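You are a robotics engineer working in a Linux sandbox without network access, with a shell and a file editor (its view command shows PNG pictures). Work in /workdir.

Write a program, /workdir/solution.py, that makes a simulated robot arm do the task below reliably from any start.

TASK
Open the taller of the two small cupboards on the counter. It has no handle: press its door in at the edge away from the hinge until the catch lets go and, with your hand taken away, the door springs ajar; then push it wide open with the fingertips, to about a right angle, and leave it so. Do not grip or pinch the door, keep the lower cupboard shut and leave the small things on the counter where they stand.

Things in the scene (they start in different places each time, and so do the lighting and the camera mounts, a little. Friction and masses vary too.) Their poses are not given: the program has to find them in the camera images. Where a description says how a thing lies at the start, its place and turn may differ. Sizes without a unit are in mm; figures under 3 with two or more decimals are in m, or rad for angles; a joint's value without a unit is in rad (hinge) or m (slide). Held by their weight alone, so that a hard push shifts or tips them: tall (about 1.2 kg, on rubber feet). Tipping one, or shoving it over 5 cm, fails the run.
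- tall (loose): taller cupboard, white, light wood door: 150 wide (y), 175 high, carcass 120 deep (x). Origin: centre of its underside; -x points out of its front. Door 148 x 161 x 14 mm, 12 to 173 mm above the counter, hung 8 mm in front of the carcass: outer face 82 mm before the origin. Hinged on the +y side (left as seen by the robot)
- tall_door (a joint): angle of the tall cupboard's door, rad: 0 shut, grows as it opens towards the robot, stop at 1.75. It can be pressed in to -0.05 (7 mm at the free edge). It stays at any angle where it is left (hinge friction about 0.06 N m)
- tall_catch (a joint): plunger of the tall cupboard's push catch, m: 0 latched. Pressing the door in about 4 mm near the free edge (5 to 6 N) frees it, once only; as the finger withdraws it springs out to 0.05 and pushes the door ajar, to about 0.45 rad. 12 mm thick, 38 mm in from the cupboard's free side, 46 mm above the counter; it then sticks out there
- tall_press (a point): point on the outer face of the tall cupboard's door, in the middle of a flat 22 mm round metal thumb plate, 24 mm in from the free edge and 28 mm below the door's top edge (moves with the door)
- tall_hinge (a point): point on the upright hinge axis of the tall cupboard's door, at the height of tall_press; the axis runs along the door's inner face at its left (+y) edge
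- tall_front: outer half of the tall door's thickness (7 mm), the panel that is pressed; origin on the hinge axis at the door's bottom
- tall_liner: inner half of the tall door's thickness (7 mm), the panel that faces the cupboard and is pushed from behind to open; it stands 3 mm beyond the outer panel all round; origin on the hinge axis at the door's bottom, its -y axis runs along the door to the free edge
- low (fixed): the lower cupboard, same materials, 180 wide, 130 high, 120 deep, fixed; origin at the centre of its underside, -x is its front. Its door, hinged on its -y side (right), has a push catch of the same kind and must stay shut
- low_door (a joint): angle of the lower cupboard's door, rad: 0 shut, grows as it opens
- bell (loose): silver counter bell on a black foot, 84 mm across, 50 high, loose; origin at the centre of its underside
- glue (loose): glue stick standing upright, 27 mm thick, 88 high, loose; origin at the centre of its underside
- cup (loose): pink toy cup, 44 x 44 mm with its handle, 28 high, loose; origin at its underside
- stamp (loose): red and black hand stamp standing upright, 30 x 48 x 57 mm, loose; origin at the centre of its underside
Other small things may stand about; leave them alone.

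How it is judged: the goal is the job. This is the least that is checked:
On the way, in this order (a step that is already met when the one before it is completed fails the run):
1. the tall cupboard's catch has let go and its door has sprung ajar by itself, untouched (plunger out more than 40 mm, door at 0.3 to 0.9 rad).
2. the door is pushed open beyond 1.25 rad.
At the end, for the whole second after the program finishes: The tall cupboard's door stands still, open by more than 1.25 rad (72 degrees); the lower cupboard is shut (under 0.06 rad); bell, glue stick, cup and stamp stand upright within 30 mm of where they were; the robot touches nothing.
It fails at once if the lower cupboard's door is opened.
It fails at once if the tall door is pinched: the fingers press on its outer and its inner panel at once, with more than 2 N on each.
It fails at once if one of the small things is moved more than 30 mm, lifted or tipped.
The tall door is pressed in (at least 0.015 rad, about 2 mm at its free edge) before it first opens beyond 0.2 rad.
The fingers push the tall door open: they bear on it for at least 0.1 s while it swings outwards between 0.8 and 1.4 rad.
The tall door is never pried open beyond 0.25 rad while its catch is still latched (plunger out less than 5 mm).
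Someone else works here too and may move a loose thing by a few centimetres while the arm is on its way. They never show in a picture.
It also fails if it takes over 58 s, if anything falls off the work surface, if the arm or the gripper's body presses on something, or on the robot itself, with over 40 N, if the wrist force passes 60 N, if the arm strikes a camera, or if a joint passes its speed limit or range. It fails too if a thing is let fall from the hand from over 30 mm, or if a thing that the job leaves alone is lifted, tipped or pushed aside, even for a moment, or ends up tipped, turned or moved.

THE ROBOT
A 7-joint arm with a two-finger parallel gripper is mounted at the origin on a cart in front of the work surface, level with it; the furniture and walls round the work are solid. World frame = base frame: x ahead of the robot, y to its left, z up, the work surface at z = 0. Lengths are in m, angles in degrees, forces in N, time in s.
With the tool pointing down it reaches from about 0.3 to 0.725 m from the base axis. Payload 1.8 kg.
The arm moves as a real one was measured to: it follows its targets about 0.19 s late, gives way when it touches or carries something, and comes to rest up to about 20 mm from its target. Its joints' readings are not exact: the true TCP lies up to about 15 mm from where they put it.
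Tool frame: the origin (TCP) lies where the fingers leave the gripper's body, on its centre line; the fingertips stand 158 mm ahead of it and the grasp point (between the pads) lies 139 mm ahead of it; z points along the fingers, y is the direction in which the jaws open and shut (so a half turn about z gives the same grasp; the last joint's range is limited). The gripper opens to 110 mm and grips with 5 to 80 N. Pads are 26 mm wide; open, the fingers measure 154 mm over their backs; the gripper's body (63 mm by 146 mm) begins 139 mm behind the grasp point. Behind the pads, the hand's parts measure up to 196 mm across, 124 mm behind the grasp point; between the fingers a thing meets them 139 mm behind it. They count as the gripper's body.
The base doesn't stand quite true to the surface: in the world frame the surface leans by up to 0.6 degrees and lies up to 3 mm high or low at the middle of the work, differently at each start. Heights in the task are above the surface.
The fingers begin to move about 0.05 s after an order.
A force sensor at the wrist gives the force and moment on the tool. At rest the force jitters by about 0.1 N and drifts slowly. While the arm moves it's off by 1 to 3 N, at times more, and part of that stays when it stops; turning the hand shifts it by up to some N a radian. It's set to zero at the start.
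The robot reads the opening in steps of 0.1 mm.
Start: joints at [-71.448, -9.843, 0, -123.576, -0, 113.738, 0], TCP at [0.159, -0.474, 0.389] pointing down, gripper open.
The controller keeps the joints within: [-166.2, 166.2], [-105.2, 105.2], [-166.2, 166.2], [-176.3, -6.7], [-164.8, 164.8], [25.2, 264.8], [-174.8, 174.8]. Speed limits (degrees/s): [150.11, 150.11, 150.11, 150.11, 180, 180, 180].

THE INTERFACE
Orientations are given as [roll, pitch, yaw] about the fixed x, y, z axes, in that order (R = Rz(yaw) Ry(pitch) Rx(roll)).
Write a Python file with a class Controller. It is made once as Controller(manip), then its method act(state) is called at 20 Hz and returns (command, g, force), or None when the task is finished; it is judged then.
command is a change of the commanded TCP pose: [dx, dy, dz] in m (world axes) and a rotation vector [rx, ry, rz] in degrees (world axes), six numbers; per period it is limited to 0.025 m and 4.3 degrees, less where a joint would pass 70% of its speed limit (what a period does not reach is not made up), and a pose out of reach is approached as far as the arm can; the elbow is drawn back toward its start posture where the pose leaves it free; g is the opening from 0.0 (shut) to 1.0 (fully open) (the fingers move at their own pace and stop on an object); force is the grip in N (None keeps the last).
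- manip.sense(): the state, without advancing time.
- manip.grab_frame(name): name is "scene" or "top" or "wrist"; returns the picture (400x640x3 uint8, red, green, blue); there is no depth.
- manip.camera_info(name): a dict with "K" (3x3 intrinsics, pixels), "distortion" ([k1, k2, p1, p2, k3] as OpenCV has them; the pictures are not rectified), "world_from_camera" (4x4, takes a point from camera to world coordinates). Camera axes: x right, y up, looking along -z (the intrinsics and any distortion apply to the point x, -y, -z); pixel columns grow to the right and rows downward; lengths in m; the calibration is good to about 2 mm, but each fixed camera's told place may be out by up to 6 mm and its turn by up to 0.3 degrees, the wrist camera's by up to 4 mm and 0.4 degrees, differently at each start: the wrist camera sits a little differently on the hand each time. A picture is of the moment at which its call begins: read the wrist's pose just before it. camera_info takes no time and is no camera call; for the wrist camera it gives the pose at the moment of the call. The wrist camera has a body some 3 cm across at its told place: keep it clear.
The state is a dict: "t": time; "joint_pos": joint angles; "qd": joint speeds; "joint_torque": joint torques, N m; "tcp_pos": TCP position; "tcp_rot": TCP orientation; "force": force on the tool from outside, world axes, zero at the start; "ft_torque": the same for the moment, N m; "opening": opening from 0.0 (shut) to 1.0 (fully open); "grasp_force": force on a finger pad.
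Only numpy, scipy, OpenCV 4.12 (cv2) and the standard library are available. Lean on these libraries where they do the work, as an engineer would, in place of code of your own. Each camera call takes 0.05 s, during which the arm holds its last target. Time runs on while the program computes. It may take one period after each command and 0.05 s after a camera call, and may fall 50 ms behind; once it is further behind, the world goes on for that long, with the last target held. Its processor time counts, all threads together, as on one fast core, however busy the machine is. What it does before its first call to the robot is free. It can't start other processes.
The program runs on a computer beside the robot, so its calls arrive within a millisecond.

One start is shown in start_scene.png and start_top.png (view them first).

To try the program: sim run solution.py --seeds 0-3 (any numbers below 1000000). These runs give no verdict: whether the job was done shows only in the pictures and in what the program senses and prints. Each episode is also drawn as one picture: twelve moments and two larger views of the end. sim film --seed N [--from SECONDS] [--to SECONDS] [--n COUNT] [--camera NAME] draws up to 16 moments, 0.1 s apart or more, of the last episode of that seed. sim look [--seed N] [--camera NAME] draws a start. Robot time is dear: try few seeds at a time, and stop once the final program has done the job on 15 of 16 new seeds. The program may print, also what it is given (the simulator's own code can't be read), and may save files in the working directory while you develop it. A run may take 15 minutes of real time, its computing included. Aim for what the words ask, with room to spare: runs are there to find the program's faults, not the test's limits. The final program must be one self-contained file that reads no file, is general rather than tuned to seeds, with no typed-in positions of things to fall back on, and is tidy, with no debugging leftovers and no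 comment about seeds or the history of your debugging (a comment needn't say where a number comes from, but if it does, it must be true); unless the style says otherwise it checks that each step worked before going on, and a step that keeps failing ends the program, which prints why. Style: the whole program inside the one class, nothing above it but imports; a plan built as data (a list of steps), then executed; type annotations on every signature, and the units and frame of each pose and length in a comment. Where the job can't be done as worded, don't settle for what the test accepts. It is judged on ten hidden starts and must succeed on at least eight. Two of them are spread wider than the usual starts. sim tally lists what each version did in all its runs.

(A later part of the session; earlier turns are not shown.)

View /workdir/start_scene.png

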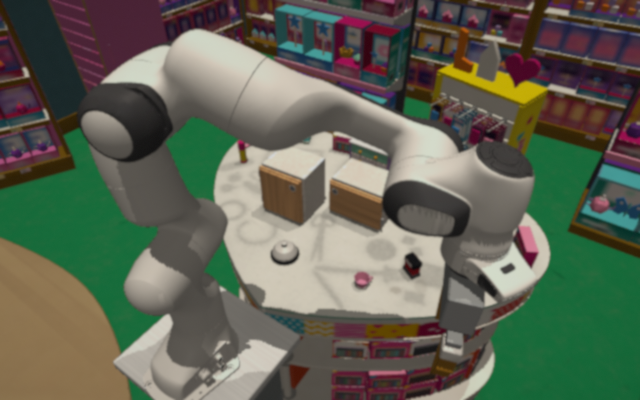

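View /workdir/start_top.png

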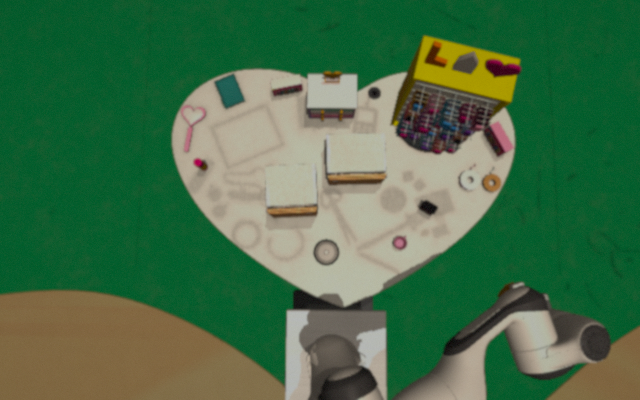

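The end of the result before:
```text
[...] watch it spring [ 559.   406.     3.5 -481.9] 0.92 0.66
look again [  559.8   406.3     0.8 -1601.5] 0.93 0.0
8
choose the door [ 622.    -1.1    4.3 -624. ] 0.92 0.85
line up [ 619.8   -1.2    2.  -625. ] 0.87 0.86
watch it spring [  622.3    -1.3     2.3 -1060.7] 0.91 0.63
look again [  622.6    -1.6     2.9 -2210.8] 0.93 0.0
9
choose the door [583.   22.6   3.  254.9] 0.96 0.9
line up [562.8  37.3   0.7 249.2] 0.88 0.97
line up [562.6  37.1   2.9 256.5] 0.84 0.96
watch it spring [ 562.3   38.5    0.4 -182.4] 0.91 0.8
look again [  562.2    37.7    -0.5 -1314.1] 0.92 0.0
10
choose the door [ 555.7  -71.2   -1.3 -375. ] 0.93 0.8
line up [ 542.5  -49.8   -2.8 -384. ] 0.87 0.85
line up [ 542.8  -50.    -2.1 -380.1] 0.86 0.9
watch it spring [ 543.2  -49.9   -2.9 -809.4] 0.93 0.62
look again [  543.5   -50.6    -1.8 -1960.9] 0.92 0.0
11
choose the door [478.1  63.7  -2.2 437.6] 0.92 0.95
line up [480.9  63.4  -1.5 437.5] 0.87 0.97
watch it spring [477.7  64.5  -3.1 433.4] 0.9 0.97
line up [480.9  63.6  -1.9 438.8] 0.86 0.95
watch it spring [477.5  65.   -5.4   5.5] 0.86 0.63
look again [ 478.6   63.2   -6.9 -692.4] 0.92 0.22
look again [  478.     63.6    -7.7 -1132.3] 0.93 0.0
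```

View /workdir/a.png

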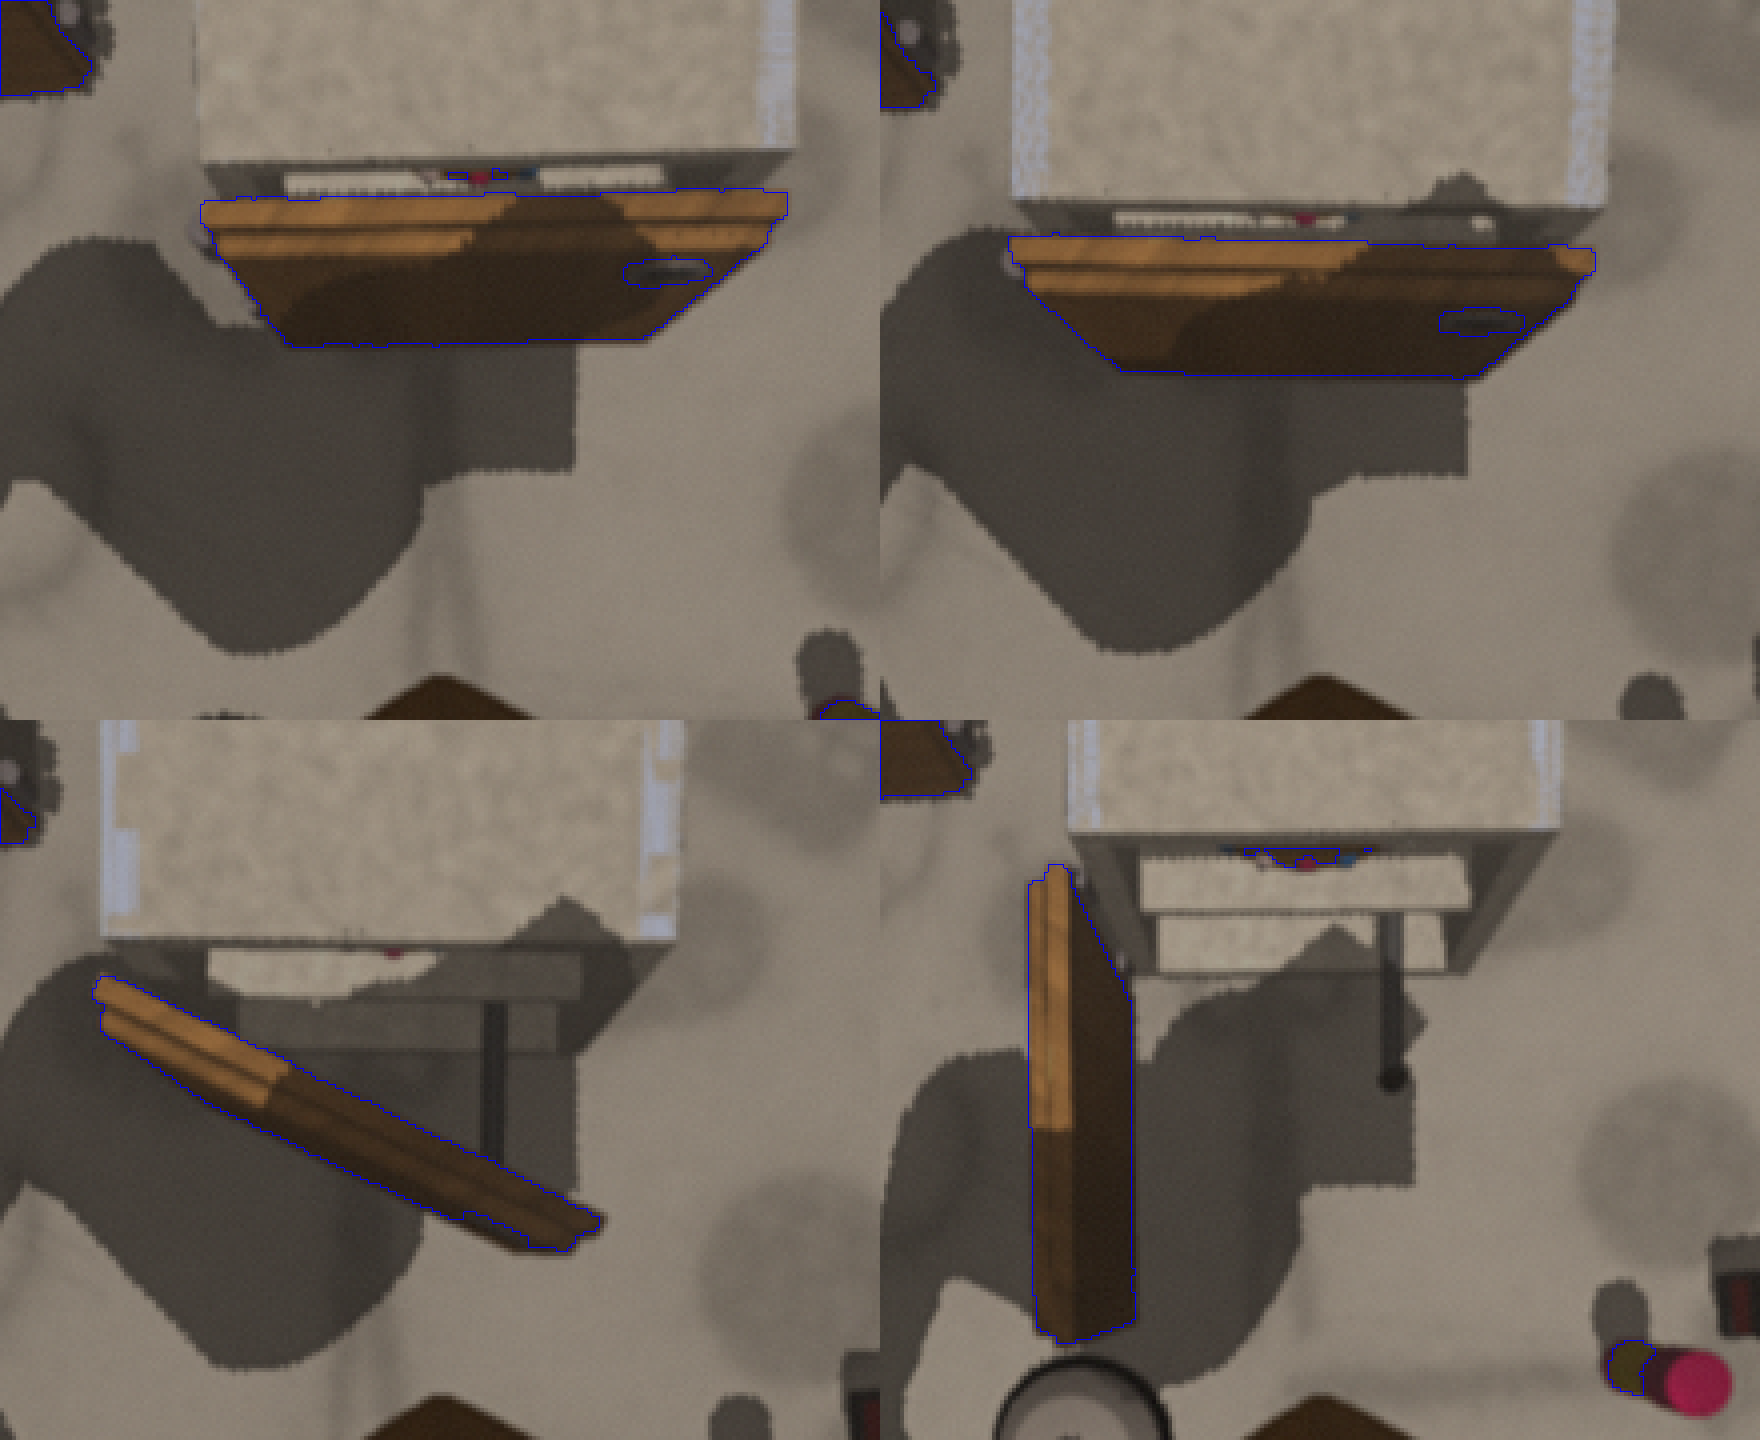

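```bash
cd /workdir; sim run solution.py --seeds 100-107
```

```text
seed 100: ran (28.78 s, 0.33 s of it while the program computed)
  peaks (forces smoothed over 0.04 s; joint_speed as a share of its limit): {'wrist_N': 9.01, 'joint_speed': 0.47}
  printed:
    Done: the door stands open by 94 degrees.
seed 101: ran (27.55 s, 0.15 s of it while the program computed)
  peaks (forces smoothed over 0.04 s; joint_speed as a share of its limit): {'wrist_N': 10.71, 'joint_speed': 0.41}
  printed:
    Done: the door stands open by 90 degrees.
seed 102: ran (29.31 s, 0.11 s of it while the program computed)
  peaks (forces smoothed over 0.04 s; joint_speed as a share of its limit): {'wrist_N': 11.33, 'joint_speed': 0.39}; upsets: ['tall was moved 26 mm at 5.9 s']
  printed:
    Done: the door stands open by 90 degrees.
seed 103: ran (27.22 s, 0.23 s of it while the program computed)
  peaks (forces smoothed over 0.04 s; joint_speed as a share of its limit): {'wrist_N': 9.73, 'joint_speed': 0.39}; upsets: ['tall was moved 18 mm at 4.8 s']
  printed:
    Done: the door stands open by 89 degrees.
seed 104: ran (27.12 s, 0.23 s of it while the program computed)
  peaks (forces smoothed over 0.04 s; joint_speed as a share of its limit): {'wrist_N': 9.88, 'joint_speed': 0.45}
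  printed:
    Done: the door stands open by 92 degrees.
seed 105: ran (29.4 s, 0.3 s of it while the program computed)
  peaks (forces smoothed over 0.04 s; joint_speed as a share of its limit): {'wrist_N': 8.53, 'joint_speed': 0.46}; upsets: ['tall was moved 29 mm at 8.1 s']
  printed:
    Done: the door stands open by 88 degrees.
seed 106: ran (26.41 s, 0.26 s of it while the program computed)
  peaks (forces smoothed over 0.04 s; joint_speed as a share of its limit): {'wrist_N': 10.33, 'joint_speed': 0.41}
  printed:
    Done: the door stands open by 90 degrees.
seed 107: ran (27.55 s, 0.25 s of it while the program computed)
  peaks (forces smoothed over 0.04 s; joint_speed as a share of its limit): {'wrist_N': 11.16, 'joint_speed': 0.43}
  printed:
    Done: the door stands open by 90 degrees.
seed 100 drawn, picture: /workdir/pics/film_21_100.png
seed 101 drawn, picture: /workdir/pics/film_21_101.png
seed 102 drawn, picture: /workdir/pics/film_21_102.png
seed 103 drawn, picture: /workdir/pics/film_21_103.png
seed 104 drawn, picture: /workdir/pics/film_21_104.png
seed 105 drawn, picture: /workdir/pics/film_21_105.png
seed 106 drawn, picture: /workdir/pics/film_21_106.png
seed 107 drawn, picture: /workdir/pics/film_21_107.png
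8 run
```

```bash
cd /workdir; cat > ends.py <<'E'
import cv2,glob,sys,numpy as np
t=[]
for s in range(int(sys.argv[1]),int(sys.argv[1])+8):
    im=cv2.imread(sorted(glob.glob(f'pics/film_*_{s}.png'))[-1])
    t.append(np.hstack([cv2.resize(im[50:190,70:290],(440,280)),cv2.resize(im[500:640,970:1190],(440,280)),cv2.resize(im[675:1000,100:500],(345,280)),cv2.resize(im[730:1030,720:1130],(383,280))]))
cv2.imwrite('a.png',np.vstack(t))
E
python3 ends.py 100
```

View /workdir/a.png

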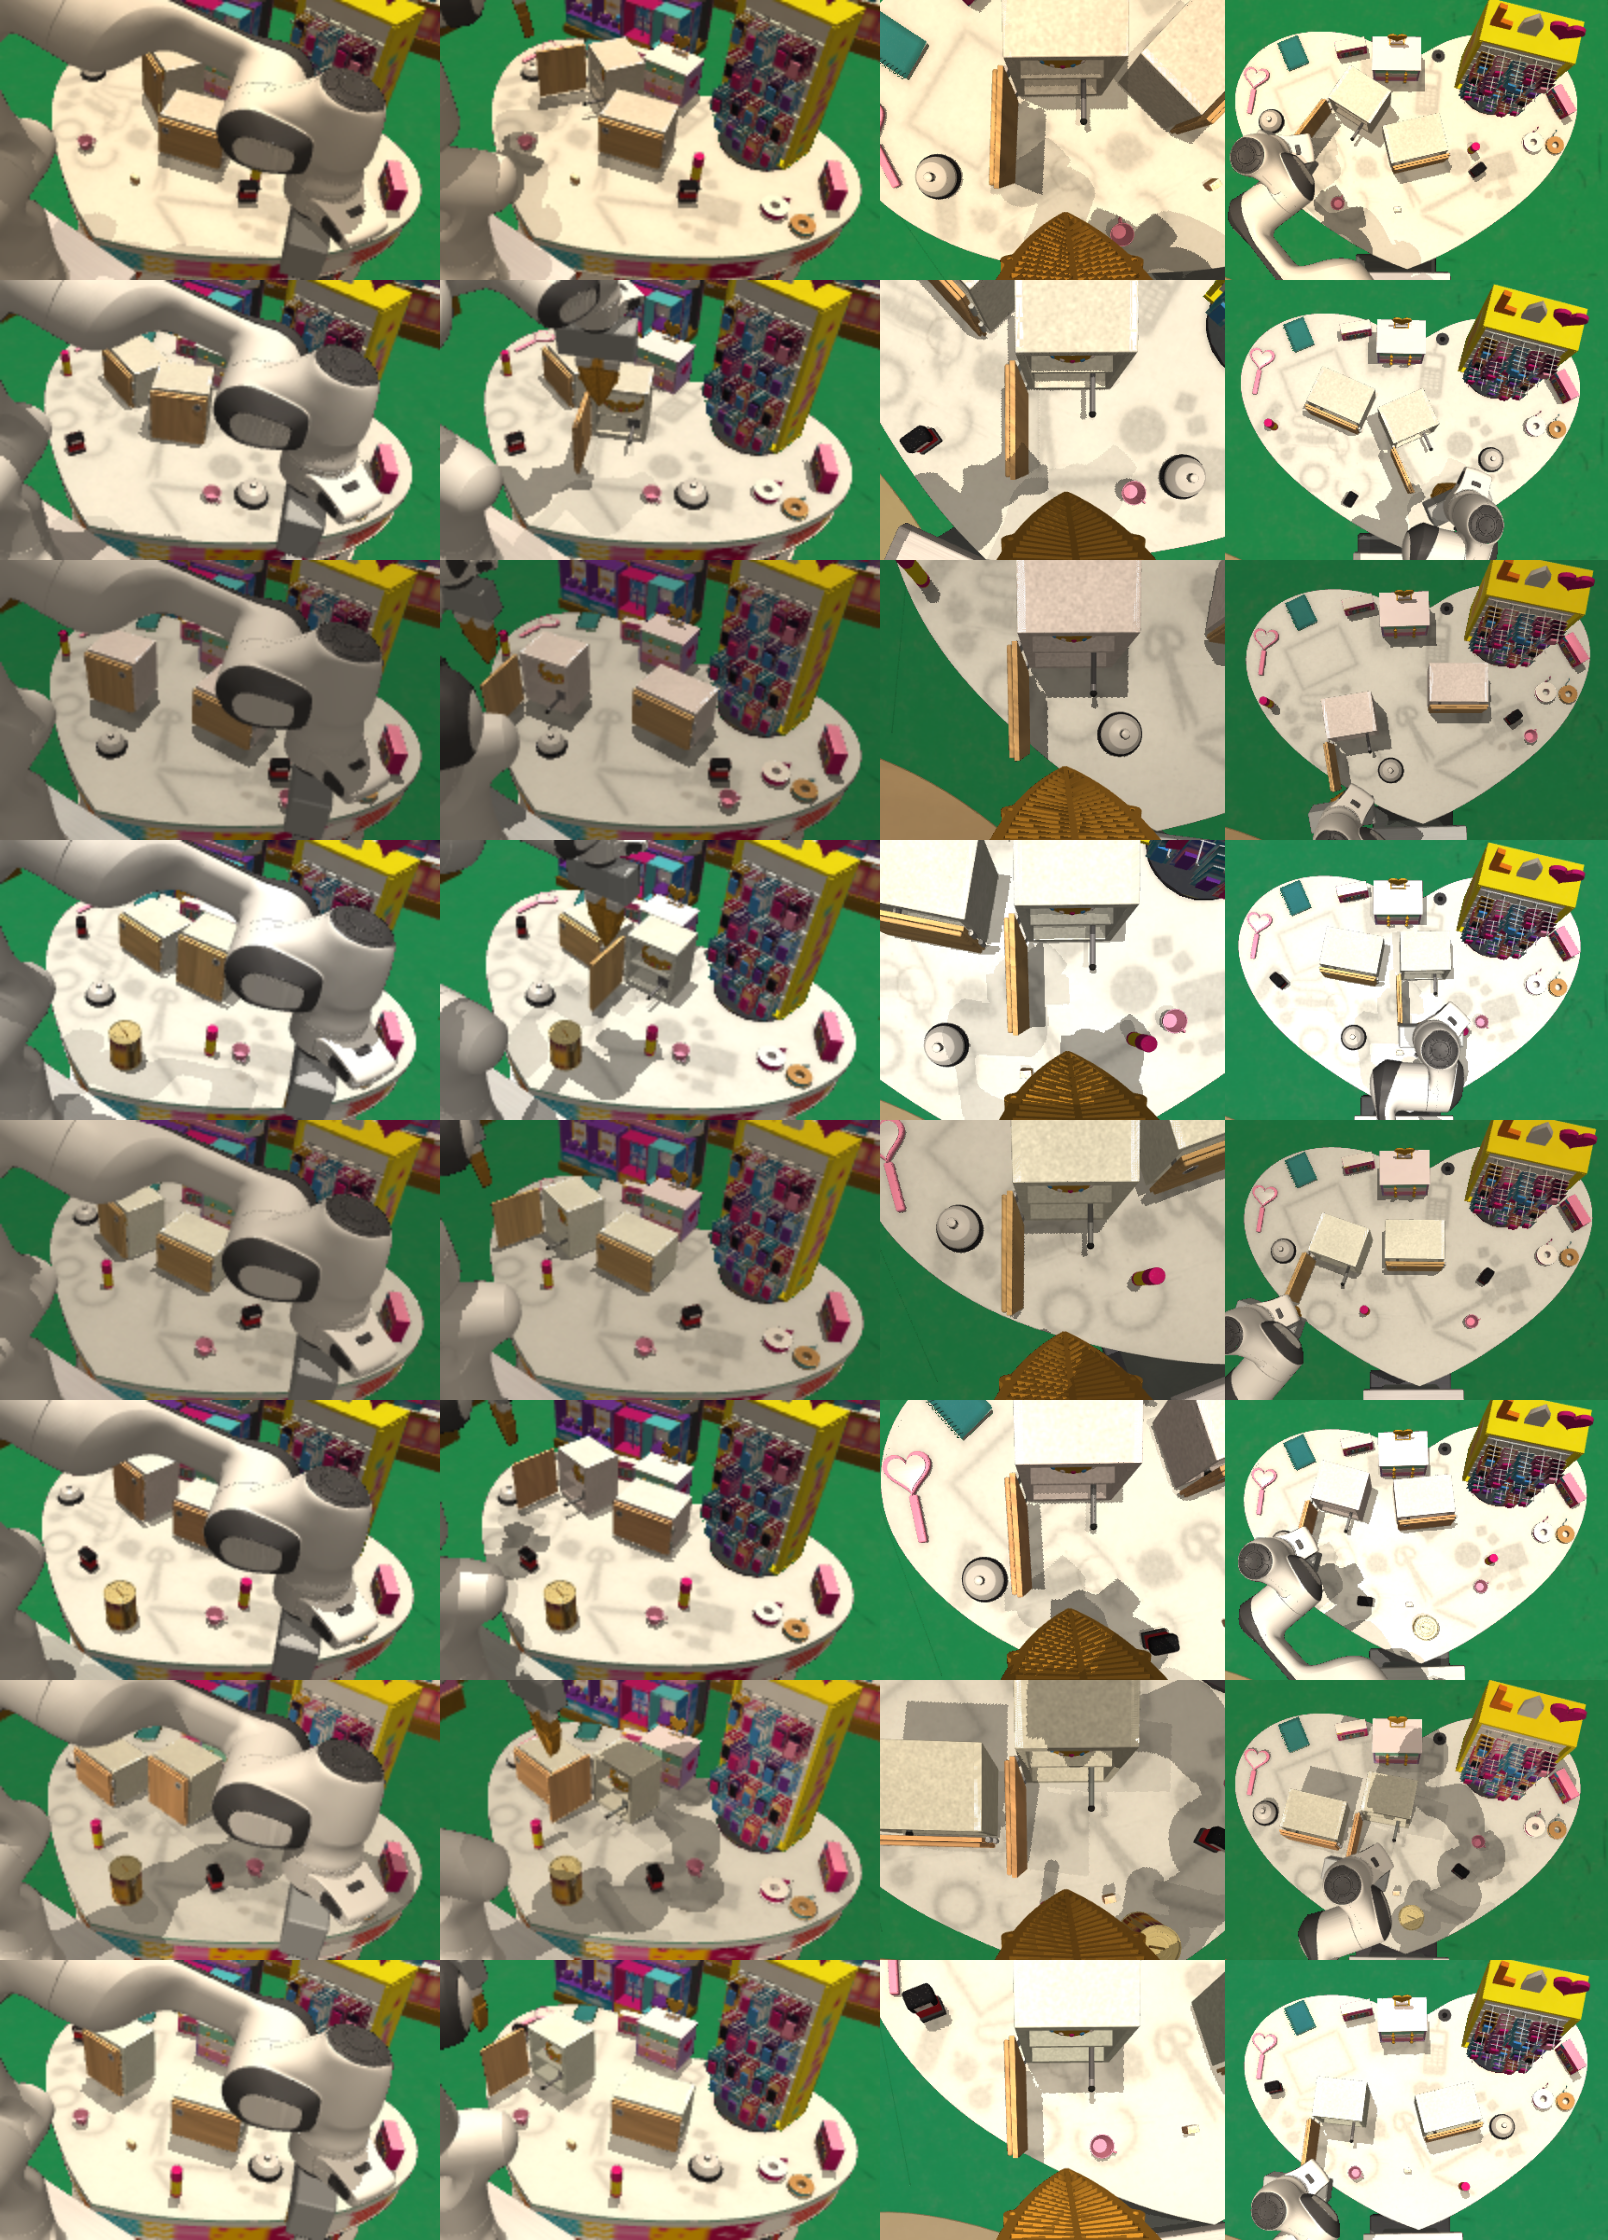

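```bash
cd /workdir; sim run solution.py --seeds 108-115 | grep -v drawn; python3 ends.py 108
```

View /workdir/a.png

```text
seed 108: ran (28.52 s, 0.12 s of it while the program computed)
  peaks (forces smoothed over 0.04 s; joint_speed as a share of its limit): {'wrist_N': 12.31, 'joint_speed': 0.43}; upsets: ['tall was moved 27 mm at 5.8 s']
  printed:
    Done: the door stands open by 91 degrees.
seed 109: ran (26.81 s, 0.36 s of it while the program computed)
  peaks (forces smoothed over 0.04 s; joint_speed as a share of its limit): {'wrist_N': 10.63, 'joint_speed': 0.38}
  printed:
    Done: the door stands open by 89 degrees.
seed 110: ran (26.97 s, 0.27 s of it while the program computed)
  peaks (forces smoothed over 0.04 s; joint_speed as a share of its limit): {'wrist_N': 9.42, 'joint_speed': 0.41}
  printed:
    Done: the door stands open by 90 degrees.
seed 111: ran (27.82 s, 0.23 s of it while the program computed)
  peaks (forces smoothed over 0.04 s; joint_speed as a share of its limit): {'wrist_N': 12.68, 'joint_speed': 0.42}
  printed:
    Done: the door stands open by 90 degrees.
seed 112: ran (27.17 s, 0.23 s of it while the program computed)
  peaks (forces smoothed over 0.04 s; joint_speed as a share of its limit): {'wrist_N': 11.48, 'joint_speed': 0.45}
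  printed:
    Done: the door stands open by 90 degrees.
seed 113: ran (28.02 s, 0.23 s of it while the program computed)
  peaks (forces smoothed over 0.04 s; joint_speed as a share of its limit): {'wrist_N': 11.05, 'joint_speed': 0.38}
  printed:
    Done: the door stands open by 90 degrees.
seed 114: ran (27.97 s, 0.17 s of it while the program computed)
  peaks (forces smoothed over 0.04 s; joint_speed as a share of its limit): {'wrist_N': 8.97, 'joint_speed': 0.41}
  printed:
    Done: the door stands open by 90 degrees.
seed 115: ran (26.95 s, 0.25 s of it while the program computed)
  peaks (forces smoothed over 0.04 s; joint_speed as a share of its limit): {'wrist_N': 9.91, 'joint_speed': 0.37}
  printed:
    Done: the door stands open by 91 degrees.
8 run
```

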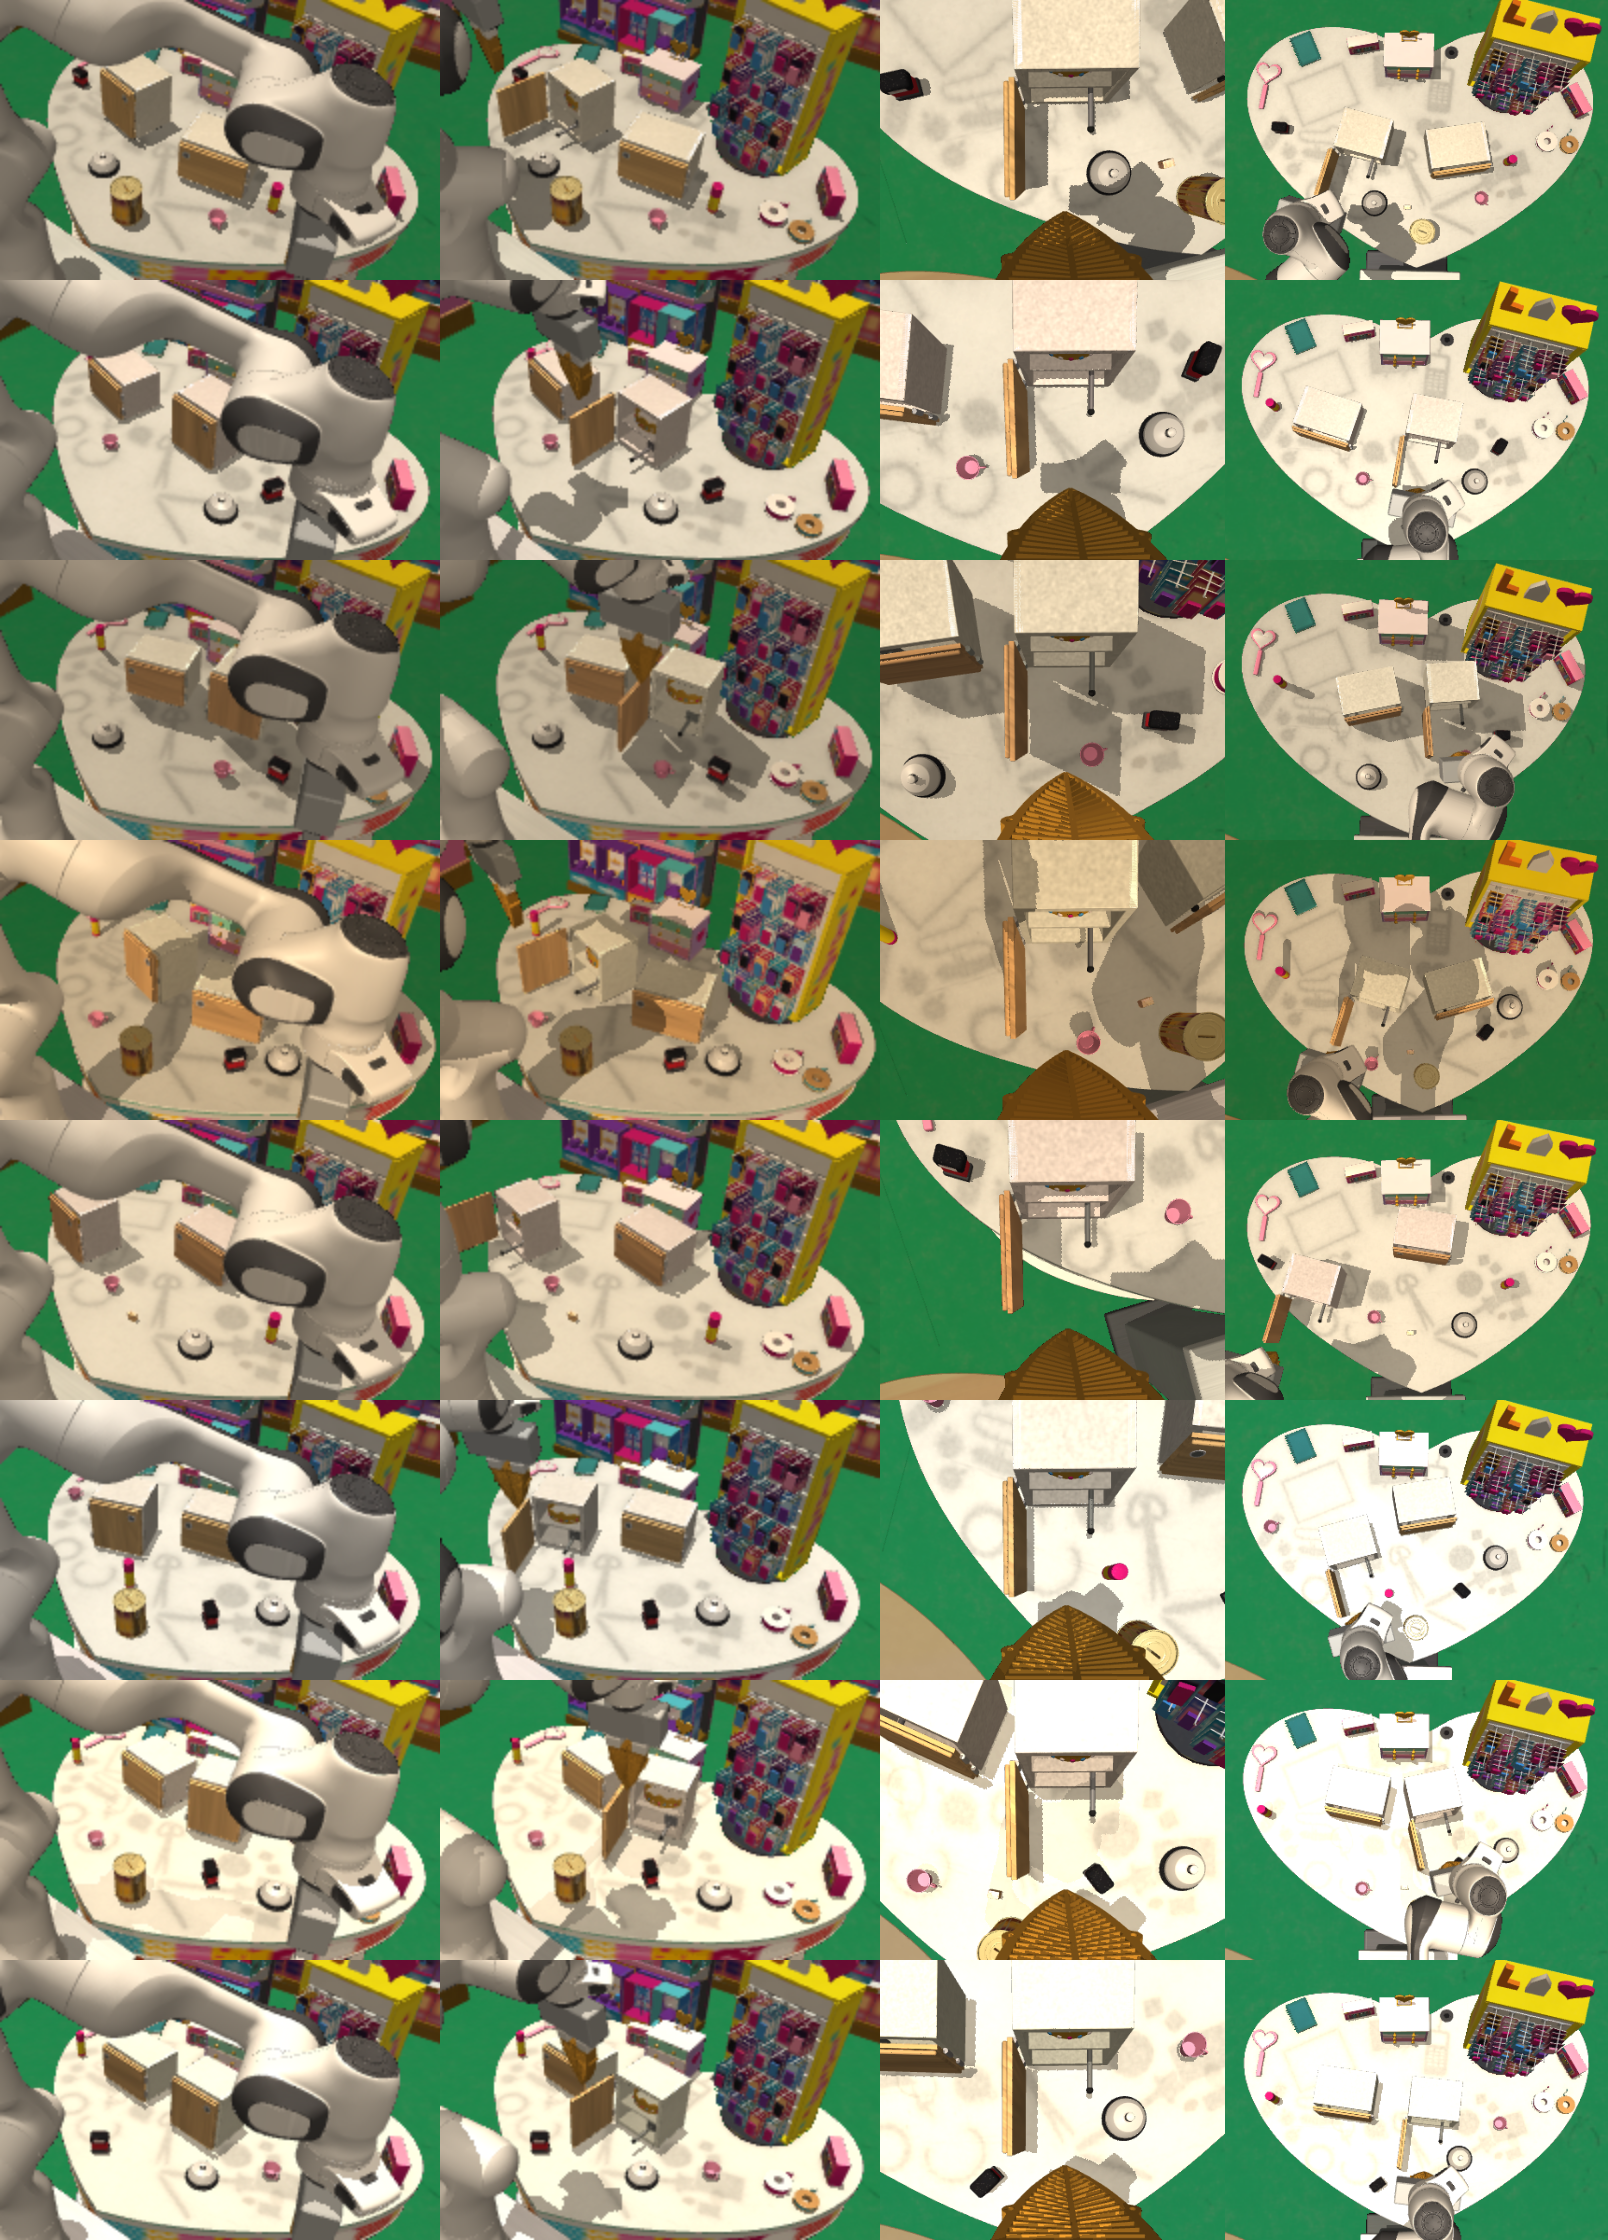

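```bash
cd /workdir; sim tally; rm -rf d tops __pycache__ a.png b.png; for f in *.py; do [ $f = solution.py ] || rm $f; done; ls; grep -n -i -E "seed|debug|open\(|pickle" solution.py
```

```text
version 1, probe.py: 1 runs, on seeds 0; peak wrist force 1 N, highest fall 0 mm, largest shift of a thing to be left alone 0 mm
version 2, dev.py: 1 runs, on seeds 0; peak wrist force 8 N, highest fall 0 mm, largest shift of a thing to be left alone 0 mm
version 3, dev.py: 3 runs, on seeds 6,20,22; peak wrist force 8 N, highest fall 0 mm, largest shift of a thing to be left alone 0 mm
version 4, dev.py: 1 runs, on seeds 6; peak wrist force 6 N, highest fall 0 mm, largest shift of a thing to be left alone 0 mm
version 5, dev.py: 1 runs, on seeds 6; peak wrist force 5 N, highest fall 0 mm, largest shift of a thing to be left alone 0 mm
version 6, dev.py: 1 runs, on seeds 6; peak wrist force 8 N, highest fall 0 mm, largest shift of a thing to be left alone 0 mm
version 7, dev.py: 4 runs, on seeds 3-4,7,20; peak wrist force 14 N, highest fall 0 mm, largest shift of a thing to be left alone 0 mm
version 8, dev.py: 1 runs, on seeds 14; peak wrist force 11 N, highest fall 0 mm, largest shift of a thing to be left alone 0 mm
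version 9, solution.py as it stands: 16 runs, on seeds 100-115; peak wrist force 13 N, highest fall 0 mm, largest shift of a thing to be left alone 0 mm
pics
solution.py
start_scene.png
start_top.png
233:    def push_open(self) -> Motion:
246:    def check_open(self) -> None:
```

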